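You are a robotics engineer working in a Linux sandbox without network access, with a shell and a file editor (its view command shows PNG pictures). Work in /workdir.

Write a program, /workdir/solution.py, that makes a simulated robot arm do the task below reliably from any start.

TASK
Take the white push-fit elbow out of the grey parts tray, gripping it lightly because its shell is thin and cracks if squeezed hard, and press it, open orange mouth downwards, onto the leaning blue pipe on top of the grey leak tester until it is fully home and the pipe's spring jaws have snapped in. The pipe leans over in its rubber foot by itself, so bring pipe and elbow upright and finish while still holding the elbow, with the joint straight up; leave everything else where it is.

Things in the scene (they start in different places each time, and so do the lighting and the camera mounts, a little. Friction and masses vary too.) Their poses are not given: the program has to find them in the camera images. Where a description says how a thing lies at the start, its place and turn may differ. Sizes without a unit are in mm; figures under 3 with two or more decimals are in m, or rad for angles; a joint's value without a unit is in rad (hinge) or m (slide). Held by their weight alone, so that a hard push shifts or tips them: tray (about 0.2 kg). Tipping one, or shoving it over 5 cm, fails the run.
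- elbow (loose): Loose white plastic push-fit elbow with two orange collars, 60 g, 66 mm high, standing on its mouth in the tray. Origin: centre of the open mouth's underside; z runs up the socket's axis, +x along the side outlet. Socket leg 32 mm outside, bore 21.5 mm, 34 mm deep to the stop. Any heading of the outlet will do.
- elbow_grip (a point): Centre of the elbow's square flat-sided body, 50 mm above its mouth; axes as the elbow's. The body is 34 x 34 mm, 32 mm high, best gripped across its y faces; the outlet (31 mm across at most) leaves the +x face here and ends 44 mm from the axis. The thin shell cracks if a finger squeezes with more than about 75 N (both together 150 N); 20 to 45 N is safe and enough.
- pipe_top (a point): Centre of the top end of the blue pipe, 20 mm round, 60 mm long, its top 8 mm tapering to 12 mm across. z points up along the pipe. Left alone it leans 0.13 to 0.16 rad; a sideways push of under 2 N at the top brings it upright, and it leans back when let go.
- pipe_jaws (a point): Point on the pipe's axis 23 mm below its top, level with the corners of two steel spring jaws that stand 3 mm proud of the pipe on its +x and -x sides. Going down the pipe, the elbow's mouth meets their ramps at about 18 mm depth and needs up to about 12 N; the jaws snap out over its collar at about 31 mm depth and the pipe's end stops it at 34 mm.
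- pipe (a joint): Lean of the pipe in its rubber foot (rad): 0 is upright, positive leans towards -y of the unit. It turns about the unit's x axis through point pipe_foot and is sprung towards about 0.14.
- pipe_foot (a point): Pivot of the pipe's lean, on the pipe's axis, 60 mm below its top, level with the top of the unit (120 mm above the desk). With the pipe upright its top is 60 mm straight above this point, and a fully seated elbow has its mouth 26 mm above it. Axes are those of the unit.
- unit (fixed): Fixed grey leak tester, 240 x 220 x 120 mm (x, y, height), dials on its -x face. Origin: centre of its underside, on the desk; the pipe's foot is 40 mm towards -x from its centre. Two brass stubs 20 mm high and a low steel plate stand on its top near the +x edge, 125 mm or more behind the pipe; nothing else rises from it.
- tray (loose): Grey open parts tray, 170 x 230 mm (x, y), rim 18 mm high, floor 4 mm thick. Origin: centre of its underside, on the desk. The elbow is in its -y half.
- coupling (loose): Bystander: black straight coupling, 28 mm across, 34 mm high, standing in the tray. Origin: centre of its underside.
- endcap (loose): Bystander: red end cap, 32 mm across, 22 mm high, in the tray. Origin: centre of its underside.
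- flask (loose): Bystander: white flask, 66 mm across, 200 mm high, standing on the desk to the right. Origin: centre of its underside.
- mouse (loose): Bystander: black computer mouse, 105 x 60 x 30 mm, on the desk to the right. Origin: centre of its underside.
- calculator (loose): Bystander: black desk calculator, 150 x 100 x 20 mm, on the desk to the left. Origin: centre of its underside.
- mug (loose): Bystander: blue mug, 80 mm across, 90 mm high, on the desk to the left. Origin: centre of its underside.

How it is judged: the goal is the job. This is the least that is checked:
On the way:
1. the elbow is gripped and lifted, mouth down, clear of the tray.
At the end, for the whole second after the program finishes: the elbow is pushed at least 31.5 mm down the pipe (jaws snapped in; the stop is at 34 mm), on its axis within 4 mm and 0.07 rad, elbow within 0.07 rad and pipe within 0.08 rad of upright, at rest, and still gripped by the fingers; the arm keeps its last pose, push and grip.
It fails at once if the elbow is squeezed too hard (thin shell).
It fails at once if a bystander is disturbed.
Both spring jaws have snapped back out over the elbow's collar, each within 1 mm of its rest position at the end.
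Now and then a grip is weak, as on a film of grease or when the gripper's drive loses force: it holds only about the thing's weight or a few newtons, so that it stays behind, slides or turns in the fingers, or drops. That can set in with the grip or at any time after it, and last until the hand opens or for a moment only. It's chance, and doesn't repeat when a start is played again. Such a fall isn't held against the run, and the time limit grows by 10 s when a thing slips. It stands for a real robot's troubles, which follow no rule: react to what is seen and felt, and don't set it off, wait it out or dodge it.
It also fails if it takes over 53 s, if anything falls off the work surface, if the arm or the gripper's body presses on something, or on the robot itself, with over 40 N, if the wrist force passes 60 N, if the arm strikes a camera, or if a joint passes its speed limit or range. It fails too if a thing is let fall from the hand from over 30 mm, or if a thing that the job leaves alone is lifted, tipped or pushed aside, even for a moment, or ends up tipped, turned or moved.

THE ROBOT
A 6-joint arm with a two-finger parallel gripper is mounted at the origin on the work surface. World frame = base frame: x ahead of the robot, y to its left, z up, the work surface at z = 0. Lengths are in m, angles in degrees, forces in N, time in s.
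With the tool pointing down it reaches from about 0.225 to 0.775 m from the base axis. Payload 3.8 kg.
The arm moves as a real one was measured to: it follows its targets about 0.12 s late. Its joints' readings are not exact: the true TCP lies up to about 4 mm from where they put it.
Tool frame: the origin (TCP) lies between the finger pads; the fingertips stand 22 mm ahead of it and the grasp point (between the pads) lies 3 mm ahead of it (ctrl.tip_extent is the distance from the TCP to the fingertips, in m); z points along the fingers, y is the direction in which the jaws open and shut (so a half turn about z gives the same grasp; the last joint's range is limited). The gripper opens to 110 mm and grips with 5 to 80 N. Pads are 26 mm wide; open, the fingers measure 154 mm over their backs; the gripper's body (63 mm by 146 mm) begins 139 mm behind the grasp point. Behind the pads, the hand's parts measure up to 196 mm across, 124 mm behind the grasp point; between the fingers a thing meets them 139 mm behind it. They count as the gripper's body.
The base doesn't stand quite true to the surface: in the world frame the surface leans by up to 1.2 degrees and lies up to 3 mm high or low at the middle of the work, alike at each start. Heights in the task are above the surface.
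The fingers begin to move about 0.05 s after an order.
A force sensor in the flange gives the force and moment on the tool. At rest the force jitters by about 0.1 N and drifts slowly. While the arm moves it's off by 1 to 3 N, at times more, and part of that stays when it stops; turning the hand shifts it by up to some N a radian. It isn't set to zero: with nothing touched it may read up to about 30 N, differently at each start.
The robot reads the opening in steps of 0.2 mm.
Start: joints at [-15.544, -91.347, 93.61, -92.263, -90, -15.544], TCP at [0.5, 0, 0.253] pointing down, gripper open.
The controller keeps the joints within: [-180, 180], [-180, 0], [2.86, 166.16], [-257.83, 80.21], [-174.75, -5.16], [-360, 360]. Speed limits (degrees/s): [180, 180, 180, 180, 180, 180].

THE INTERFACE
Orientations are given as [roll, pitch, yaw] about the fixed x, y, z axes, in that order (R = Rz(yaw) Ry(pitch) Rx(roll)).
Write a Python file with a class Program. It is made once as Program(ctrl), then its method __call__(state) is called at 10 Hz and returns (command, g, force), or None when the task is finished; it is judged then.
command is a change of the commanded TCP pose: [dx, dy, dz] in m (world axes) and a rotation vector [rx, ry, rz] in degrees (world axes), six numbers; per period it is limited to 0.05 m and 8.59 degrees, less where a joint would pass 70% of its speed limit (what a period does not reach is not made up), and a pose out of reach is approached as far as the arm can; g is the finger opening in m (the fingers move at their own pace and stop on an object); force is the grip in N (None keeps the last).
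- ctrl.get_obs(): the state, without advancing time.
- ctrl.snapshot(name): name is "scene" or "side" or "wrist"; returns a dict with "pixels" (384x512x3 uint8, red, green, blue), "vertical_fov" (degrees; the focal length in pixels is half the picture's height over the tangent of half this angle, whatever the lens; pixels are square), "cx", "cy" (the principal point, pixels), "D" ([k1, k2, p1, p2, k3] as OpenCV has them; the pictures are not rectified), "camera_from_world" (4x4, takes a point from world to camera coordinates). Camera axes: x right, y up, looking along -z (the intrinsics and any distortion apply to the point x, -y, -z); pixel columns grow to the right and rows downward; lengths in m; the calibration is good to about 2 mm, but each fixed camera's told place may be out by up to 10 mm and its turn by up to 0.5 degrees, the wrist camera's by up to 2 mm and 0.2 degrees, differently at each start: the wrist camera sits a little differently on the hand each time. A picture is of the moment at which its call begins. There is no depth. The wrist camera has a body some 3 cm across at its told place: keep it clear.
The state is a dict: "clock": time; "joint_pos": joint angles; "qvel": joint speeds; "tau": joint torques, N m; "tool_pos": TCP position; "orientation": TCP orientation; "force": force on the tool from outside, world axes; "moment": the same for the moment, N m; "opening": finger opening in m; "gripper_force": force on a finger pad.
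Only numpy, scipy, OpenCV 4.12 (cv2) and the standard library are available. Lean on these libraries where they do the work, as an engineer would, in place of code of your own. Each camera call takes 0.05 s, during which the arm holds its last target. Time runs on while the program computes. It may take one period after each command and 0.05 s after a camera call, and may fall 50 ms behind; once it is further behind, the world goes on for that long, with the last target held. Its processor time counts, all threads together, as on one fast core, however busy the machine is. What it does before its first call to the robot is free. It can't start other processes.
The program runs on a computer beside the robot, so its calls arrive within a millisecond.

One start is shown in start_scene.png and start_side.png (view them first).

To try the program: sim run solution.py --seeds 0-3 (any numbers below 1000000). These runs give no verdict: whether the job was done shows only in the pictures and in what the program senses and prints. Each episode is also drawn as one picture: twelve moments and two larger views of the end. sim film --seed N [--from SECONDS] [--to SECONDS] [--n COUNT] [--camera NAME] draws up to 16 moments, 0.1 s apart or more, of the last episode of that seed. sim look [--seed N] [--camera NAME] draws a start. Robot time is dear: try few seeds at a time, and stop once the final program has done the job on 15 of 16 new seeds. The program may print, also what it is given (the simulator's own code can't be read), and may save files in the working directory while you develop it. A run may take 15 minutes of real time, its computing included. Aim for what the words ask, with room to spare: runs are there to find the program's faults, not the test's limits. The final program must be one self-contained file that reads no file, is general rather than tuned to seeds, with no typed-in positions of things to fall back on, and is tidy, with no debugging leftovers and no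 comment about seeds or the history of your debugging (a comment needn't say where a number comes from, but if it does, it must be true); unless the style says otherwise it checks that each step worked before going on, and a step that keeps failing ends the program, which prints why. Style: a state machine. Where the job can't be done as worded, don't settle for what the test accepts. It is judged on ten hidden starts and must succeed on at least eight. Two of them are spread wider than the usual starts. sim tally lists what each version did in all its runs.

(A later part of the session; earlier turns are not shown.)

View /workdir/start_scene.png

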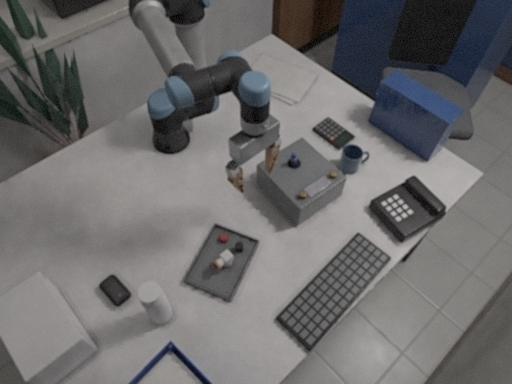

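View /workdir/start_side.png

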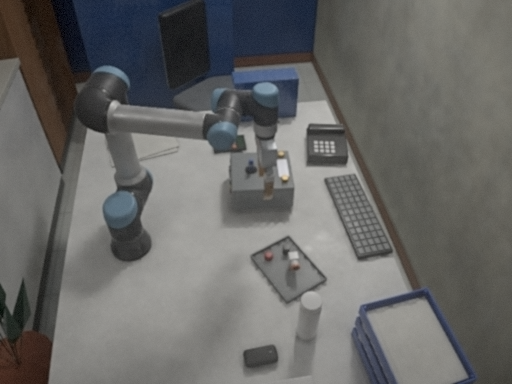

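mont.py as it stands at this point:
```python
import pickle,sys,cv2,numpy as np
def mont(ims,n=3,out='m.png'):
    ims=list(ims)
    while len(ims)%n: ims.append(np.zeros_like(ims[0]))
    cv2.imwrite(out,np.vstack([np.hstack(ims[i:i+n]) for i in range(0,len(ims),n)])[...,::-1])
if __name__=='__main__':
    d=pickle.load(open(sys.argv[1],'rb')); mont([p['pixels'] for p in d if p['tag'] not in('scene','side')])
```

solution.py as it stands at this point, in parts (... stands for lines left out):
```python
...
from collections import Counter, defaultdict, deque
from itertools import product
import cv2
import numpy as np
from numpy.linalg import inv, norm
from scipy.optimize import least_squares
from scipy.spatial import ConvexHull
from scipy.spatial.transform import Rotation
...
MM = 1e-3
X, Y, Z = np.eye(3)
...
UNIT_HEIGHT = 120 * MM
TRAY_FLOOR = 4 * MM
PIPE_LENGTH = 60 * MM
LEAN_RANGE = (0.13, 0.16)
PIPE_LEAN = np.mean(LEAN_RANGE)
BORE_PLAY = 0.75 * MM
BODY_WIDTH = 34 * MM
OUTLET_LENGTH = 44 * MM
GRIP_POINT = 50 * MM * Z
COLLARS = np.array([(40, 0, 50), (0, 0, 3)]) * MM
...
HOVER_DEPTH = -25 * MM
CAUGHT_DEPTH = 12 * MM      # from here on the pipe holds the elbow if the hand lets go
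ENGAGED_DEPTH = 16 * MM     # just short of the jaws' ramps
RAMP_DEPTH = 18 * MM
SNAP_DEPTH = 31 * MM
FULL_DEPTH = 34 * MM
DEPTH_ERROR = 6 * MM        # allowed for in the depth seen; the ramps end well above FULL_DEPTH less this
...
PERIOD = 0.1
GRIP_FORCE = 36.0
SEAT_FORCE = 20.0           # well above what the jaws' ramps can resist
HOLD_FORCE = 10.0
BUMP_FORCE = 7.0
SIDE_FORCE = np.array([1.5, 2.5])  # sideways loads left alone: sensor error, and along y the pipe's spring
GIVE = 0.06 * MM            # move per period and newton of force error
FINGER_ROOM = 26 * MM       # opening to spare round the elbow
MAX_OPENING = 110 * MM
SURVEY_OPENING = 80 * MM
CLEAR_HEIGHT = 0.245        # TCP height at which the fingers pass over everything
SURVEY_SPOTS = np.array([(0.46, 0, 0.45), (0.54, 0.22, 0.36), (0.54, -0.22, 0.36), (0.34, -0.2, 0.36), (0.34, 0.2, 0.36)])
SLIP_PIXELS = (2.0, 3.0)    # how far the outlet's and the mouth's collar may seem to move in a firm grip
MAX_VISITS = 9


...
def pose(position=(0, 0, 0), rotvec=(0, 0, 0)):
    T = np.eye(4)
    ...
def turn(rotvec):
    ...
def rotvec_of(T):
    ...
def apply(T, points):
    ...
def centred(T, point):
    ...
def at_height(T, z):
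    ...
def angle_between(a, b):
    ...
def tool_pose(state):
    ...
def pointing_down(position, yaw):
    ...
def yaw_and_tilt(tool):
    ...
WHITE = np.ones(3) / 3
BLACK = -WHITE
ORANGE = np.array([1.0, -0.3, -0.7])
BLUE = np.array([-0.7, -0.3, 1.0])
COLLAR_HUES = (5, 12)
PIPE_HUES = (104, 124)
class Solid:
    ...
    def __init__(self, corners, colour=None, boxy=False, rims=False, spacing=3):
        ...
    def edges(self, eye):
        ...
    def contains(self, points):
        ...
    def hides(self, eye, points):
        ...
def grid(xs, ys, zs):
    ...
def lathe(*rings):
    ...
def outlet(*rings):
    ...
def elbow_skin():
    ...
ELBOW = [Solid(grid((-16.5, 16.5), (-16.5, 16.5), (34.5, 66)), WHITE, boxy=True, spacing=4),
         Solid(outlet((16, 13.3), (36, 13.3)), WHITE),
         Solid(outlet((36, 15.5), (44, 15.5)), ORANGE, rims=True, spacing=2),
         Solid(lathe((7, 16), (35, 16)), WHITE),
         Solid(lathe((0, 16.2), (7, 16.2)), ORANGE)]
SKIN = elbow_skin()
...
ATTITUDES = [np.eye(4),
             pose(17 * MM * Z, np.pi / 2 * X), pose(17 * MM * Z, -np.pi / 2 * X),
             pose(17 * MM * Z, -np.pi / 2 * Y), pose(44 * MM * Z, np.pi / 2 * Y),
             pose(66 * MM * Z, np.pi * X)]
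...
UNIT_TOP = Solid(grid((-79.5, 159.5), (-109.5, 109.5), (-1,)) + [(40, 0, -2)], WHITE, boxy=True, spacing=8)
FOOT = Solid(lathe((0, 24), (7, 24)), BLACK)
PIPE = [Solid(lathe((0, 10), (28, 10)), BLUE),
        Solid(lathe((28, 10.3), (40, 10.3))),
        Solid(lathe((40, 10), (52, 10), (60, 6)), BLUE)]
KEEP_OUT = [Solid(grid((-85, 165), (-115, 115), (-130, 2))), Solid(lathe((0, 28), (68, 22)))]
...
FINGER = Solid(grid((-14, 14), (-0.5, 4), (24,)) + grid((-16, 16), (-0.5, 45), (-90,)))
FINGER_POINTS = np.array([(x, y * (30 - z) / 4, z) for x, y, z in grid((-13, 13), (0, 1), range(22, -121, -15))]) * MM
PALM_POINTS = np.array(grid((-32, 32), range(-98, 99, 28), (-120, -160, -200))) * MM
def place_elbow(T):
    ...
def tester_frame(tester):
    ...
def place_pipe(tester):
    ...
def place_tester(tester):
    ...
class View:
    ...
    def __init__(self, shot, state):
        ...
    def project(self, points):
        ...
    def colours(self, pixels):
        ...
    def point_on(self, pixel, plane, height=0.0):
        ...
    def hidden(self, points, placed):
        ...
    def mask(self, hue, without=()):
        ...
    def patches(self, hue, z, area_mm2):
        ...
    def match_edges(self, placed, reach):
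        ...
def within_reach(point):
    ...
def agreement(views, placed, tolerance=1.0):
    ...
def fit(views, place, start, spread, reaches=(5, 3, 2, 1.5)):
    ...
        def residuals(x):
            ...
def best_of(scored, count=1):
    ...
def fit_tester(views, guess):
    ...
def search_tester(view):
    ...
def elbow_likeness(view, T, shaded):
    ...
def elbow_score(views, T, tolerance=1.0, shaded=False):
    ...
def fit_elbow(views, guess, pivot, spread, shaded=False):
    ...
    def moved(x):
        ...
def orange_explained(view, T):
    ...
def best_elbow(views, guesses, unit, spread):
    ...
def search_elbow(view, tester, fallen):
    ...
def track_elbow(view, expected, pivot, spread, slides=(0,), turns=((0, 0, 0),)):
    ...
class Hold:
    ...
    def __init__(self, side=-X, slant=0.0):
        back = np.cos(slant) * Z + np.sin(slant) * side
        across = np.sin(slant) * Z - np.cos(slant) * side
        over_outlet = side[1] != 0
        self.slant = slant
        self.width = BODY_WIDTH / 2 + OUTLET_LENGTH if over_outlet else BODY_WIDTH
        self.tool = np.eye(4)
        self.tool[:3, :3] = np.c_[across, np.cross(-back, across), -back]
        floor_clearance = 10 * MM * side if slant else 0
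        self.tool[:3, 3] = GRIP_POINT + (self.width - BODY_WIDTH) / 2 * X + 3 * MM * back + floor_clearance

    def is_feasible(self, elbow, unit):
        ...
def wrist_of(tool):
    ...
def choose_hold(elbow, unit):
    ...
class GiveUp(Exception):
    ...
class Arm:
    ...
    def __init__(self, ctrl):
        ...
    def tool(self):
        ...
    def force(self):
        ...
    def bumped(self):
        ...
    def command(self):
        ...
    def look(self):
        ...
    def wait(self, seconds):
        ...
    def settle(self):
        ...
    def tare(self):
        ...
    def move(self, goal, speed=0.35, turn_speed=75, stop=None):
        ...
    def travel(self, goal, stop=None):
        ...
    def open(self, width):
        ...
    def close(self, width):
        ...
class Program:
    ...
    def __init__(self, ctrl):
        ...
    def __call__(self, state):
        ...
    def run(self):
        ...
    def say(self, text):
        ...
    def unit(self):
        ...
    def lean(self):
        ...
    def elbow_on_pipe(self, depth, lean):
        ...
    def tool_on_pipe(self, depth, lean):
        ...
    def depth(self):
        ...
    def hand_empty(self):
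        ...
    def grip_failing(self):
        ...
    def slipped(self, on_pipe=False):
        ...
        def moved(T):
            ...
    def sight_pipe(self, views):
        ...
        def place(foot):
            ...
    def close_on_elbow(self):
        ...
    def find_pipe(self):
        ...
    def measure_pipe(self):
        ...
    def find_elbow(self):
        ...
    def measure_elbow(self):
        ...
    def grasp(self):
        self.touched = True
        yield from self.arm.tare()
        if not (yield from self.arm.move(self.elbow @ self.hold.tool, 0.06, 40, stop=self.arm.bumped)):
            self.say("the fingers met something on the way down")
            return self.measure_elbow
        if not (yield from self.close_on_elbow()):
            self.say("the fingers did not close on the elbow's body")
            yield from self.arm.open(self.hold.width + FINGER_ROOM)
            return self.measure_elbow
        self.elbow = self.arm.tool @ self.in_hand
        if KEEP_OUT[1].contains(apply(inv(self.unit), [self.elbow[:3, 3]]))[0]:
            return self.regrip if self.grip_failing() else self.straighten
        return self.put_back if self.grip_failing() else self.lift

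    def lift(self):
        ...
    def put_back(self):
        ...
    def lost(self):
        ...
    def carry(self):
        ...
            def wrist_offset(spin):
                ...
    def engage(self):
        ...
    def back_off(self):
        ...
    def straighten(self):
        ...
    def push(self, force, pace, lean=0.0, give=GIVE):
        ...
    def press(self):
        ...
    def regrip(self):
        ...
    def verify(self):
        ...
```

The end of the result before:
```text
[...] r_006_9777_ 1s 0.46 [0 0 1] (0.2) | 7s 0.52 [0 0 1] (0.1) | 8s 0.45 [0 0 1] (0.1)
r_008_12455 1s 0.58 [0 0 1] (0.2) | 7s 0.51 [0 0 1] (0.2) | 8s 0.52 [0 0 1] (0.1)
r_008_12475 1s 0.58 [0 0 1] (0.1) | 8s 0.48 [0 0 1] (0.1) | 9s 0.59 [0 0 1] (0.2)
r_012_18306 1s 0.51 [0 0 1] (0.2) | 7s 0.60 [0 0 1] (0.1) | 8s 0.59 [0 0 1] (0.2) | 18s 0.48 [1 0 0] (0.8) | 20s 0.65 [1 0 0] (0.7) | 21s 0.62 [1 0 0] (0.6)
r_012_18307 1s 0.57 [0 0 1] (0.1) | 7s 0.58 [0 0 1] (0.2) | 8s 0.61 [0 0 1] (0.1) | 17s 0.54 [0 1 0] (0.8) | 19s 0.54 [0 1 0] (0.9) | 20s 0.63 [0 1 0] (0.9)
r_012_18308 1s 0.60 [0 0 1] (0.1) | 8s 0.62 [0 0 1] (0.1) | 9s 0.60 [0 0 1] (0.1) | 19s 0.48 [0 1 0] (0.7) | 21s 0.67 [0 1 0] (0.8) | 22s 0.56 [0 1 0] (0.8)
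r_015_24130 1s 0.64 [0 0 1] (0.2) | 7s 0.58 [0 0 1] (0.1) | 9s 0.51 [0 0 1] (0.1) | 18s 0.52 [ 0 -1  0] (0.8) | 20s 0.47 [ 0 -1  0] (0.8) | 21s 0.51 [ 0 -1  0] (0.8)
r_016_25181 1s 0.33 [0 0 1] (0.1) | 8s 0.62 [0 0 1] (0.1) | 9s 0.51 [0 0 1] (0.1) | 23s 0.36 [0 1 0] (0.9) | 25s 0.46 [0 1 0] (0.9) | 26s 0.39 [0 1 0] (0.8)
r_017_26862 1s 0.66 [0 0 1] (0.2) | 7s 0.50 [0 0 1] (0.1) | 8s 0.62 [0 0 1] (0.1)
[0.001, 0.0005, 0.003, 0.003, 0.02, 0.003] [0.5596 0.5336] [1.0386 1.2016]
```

```bash
cd /workdir; python3 - <<'E'
s=open('solution.py').read()
a="        if KEEP_OUT[1].contains(apply(inv(self.unit), [self.elbow[:3, 3]]))[0]:\n"
assert a in s
s=s.replace(a,"        if self.elbow[2, 2] > 0.8 and norm(self.elbow[:2, 3] - self.tester[:2]) < 15 * MM:  # it is on the pipe\n")
open('solution.py','w').write(s)
E
for s in $(seq 100 135); do sim look --seed $s --camera side; done | sed 's/picture: //' > l.txt; python3 -c "
from mont import *
mont([cv2.imread(f.strip())[110:384,170:440,::-1] for f in open('l.txt')],6)"
```

View /workdir/m.png

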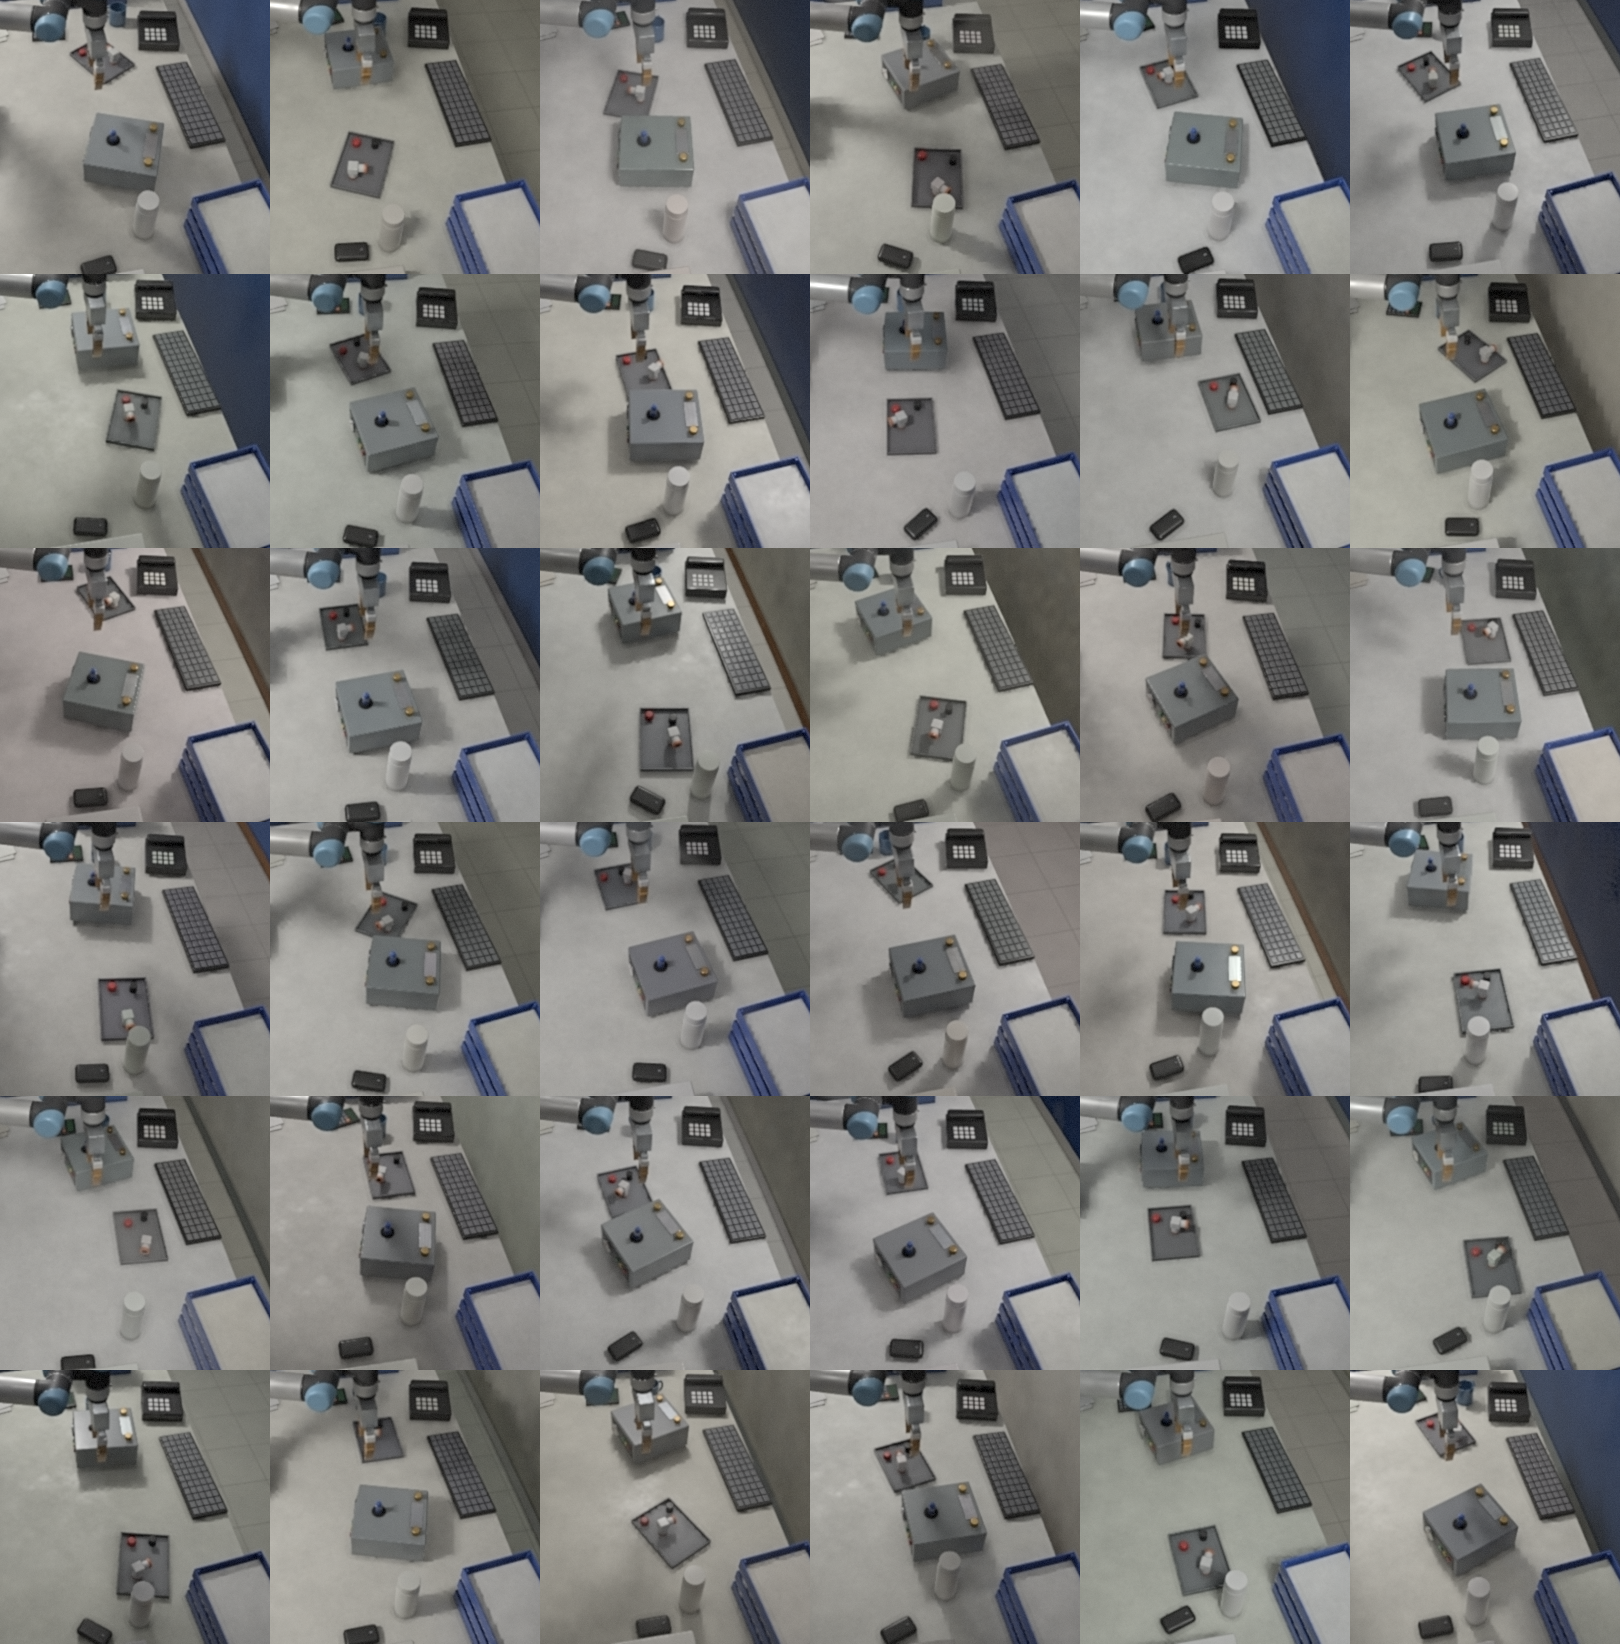

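```bash
cd /workdir; python3 - <<'E'
s=open('solution.py').read()
def rep(a,b):
    global s
    assert a in s,a
    s=s.replace(a,b)
rep("""        floor_clearance = 10 * MM * side if slant else 0
""","""        # Gripping a little high keeps the fingertips off the floor, and above the other parts in the tray.
        raised = 10 * MM * side if slant else 6 * MM * Z
""")
rep("3 * MM * back + floor_clearance","3 * MM * back + raised")
rep("FINGER_ROOM = 26 * MM ","FINGER_ROOM = 22 * MM ")
rep("MAX_OPENING = 110 * MM\n","")
open('solution.py','w').write(s)
E
(cat solution.py wrap.py; echo "TRIGGER='lift'; DELAY=1.1"; cat inj.py) > dev_a.py
(cat solution.py wrap.py; echo "TRIGGER='press'; DELAY=0.0; GAP=0.0338"; cat inj2.py) > dev_d.py
(cat solution.py wrap.py; echo "TRIGGER='engage'; DELAY=0.5"; cat inj.py) > dev_e.py
sim run dev_a.py --seeds 13;  sim run dev_d.py --seeds 16; sim run dev_e.py --seeds 109
```

```text
seed 13: ran (23.36 s, 2.66 s of it while the program computed)
  peaks (forces smoothed over 0.04 s; joint_speed as a share of its limit): {'wrist_N': 5.5, 'joint_speed': 0.4}
  printed:
      0.0 s  find_pipe
      1.1 s     DBG pipe 0.57 [0.455 0.259 0.115 0.001 0.    6.095 0.146]
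      1.1 s     DBG elbow 0.66
      1.1 s  measure_pipe
      5.2 s     DBG pipe 0.68 [ 0.456  0.253  0.124  0.002 -0.005  6.093  0.15 ]
      5.2 s  measure_elbow
      8.4 s     DBG elbow 0.62
     10.4 s     DBG elbow 0.61 [ 0.551 -0.176  0.007] [ 0.001 -0.001  0.907] h 2.7
     10.4 s  grasp
     12.7 s     DBG closed 0.50 [0.593 1.404 0.034] [ 0.002 -0.001  0.014] 0.0319 35.999586129139516
     12.7 s  lift
       INJECT
     14.3 s  lost
     14.3 s  the elbow has dropped out of the hand
     14.8 s  find_elbow
     17.9 s     DBG elbow 0.33 (array([ 0.665, -0.277,  0.074]), array([ 0.004, -0.004, -1.   ]))
     17.9 s  measure_elbow
     21.0 s     DBG elbow 0.48
     21.0 s  giving up: the elbow has landed upside down, and I cannot turn it that far
    data/r_018_32743_278.pkl
seed 13 drawn, picture: /workdir/pics/film_22_13.png
1 run
seed 16: ran (30.29 s, 0.89 s of it while the program computed)
  peaks (forces smoothed over 0.04 s; joint_speed as a share of its limit): {'wrist_N': 20.17, 'joint_speed': 0.43}
  printed:
      0.0 s  find_pipe
      1.1 s     DBG pipe 0.69 [ 0.504  0.187  0.125  0.001 -0.    -0.121  0.146]
      1.1 s     DBG elbow 0.21
      1.1 s  measure_pipe
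      5.0 s     DBG pipe 0.64 [ 0.503  0.187  0.124  0.006 -0.002 -0.121  0.149]
      5.0 s  measure_elbow
      7.7 s     DBG elbow 0.57
      9.6 s     DBG elbow 0.56 [ 0.458 -0.178  0.006] [ 0.     0.001 -2.661] h 4.6
      9.6 s  grasp
     11.9 s     DBG closed 0.49 [0.368 0.381 0.007] [ 0.002 -0.     0.006] 0.0319 35.99899760160497
     11.9 s  lift
     13.9 s  carry
     15.5 s  engage
     18.0 s     DBG engaged 16.0 [-0.372 -0.359 -0.426] [0. 0. 0.] -5.0:0 -4.7:0 -3.6:0 -2.1:0 -0.6:1 0.9:1 2.4:0 3.9:-0 5.4:0 6.9:0 8.4:0 9.9:0 11.4:-0 12.9:-0
     18.0 s  straighten
     19.2 s     DBG upright 16.1 [-1.252 -1.911  0.03 ]
     19.2 s  press
     20.5 s     DBG track 0.51 [ 0.553 -0.227  3.917] [ 0.    -0.027  0.   ]
     20.5 s  the elbow has moved in the hand
     20.5 s     DBG 16.1:0 16.2:1 17.1:1 18.0:2 18.9:6 19.5:7 20.2:8 20.9:9 21.7:9 22.3:9 23.0:9 23.6:9
     20.5 s  regrip
     22.1 s     DBG on pipe 0.41 [-0.487  0.276  4.37 ] [-0.057  0.031  0.088] d 20.3
     22.1 s  grasp
     24.1 s     DBG closed 0.57 [-0.053 -0.455  0.005] [ 0.003  0.    -0.049] 0.0329 34.83804957713801
     24.1 s  straighten
     25.5 s     DBG upright 15.8 [ 0.834 -2.474  1.672]
     25.5 s  press
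     27.9 s     DBG 15.8:2 15.9:3 16.3:6 17.1:7 17.9:8 18.7:9 19.3:9 20.5:2 21.3:2 22.4:2 23.2:2 24.2:3 25.3:3 26.2:3 27.7:-9 28.6:1 29.4:1 30.2:6 30.3:10 30.4:14 30.5:18 30.6:20
     27.9 s  verify
     28.9 s  depth 30.4 mm, push 10 N, tilt 0.002 rad
     28.9 s     DBG [ 0.554 -2.045 10.256] trim [-0.145 -0.019  0.   ]
     28.9 s  done: the elbow is home and upright
    data/r_019_1308_592.pkl
seed 16 drawn, picture: /workdir/pics/film_23_16.png
1 run
seed 109: ran (30.92 s, 1.02 s of it while the program computed)
  peaks (forces smoothed over 0.04 s; joint_speed as a share of its limit): {'wrist_N': 21.9, 'joint_speed': 0.38}
  printed:
      0.0 s  find_pipe
      1.1 s     DBG pipe 0.70 [0.505 0.197 0.124 0.    0.    6.148 0.145]
      1.1 s     DBG elbow 0.47
      1.1 s  measure_pipe
      4.9 s     DBG pipe 0.71 [ 0.503  0.197  0.123  0.001 -0.004  6.147  0.148]
      4.9 s  measure_elbow
      7.5 s     DBG elbow 0.57
      9.5 s     DBG elbow 0.60 [ 0.442 -0.159  0.006] [-0.001  0.001 -2.84 ] h 3.6
      9.5 s  grasp
     11.7 s     DBG closed 0.40 [0.216 2.261 0.01 ] [ 0.004 -0.001  0.011] 0.0319 35.99663465945923
     11.7 s  lift
     13.7 s  carry
     15.3 s  engage
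       INJECT
     16.0 s     DBG track 0.31 [ -5.861   0.467 -14.383] [-0.     0.087  0.012]
     16.0 s  the elbow has moved in the hand
     21.3 s     DBG engaged 12.2 [-0.071 -0.666  7.557] [0. 0. 0.] -5.1:-0 -4.9:2 -3.9:2 -2.7:3 -1.6:2 -0.5:1 0.7:1 2.1:1 3.5:0 5.0:1 6.4:1 7.9:1 9.3:2 10.5:6 11.4:7 11.8:7 11.9:7 11.8:7 11.9:6 11.9:7 11.9:8 11.8:7 11.9:6 11.9:7 11.9:8 12.0:7 11.9:6 11.9:6 12.0:8 12.1:7 12.0:6 12.0:6 12.1:8 12.1:7 12.1:6 12.1:7 12.2:7 12.2:7 12.1:7 12.1:6
     21.3 s     DBG track 0.29 [ 0.029 -0.223 -3.589] [0.001 0.003 0.001]
     21.3 s  the elbow has moved in the hand
     21.3 s  regrip
     22.4 s     DBG on pipe 0.32 [ 0.554 -1.071  3.613] [-0.113 -0.032  0.115] d 18.0
     22.4 s  grasp
     24.6 s     DBG closed 0.34 [-0.329 -0.52  -0.024] [-0.002  0.001 -0.035] 0.0329 35.360913231706945
     24.6 s  straighten
     26.4 s     DBG upright 14.3 [-0.66  -1.074  1.151]
     26.4 s  press
     28.6 s     DBG 14.3:1 14.4:4 14.9:5 15.8:6 16.5:7 17.8:4 18.5:1 19.6:1 20.6:1 21.8:1 22.5:2 23.5:2 25.1:-4 25.7:1 26.8:-0 27.6:2 28.3:8 28.6:16 28.8:20 28.9:22
     28.6 s  verify
     29.6 s  depth 28.6 mm, push 10 N, tilt 0.003 rad
     29.6 s     DBG [ 0.933 -0.693 10.09 ] trim [-0.055  0.     0.   ]
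     29.6 s  done: the elbow is home and upright
    data/r_020_2723_544.pkl
seed 109 drawn, picture: /workdir/pics/film_24_109.png
1 run
```

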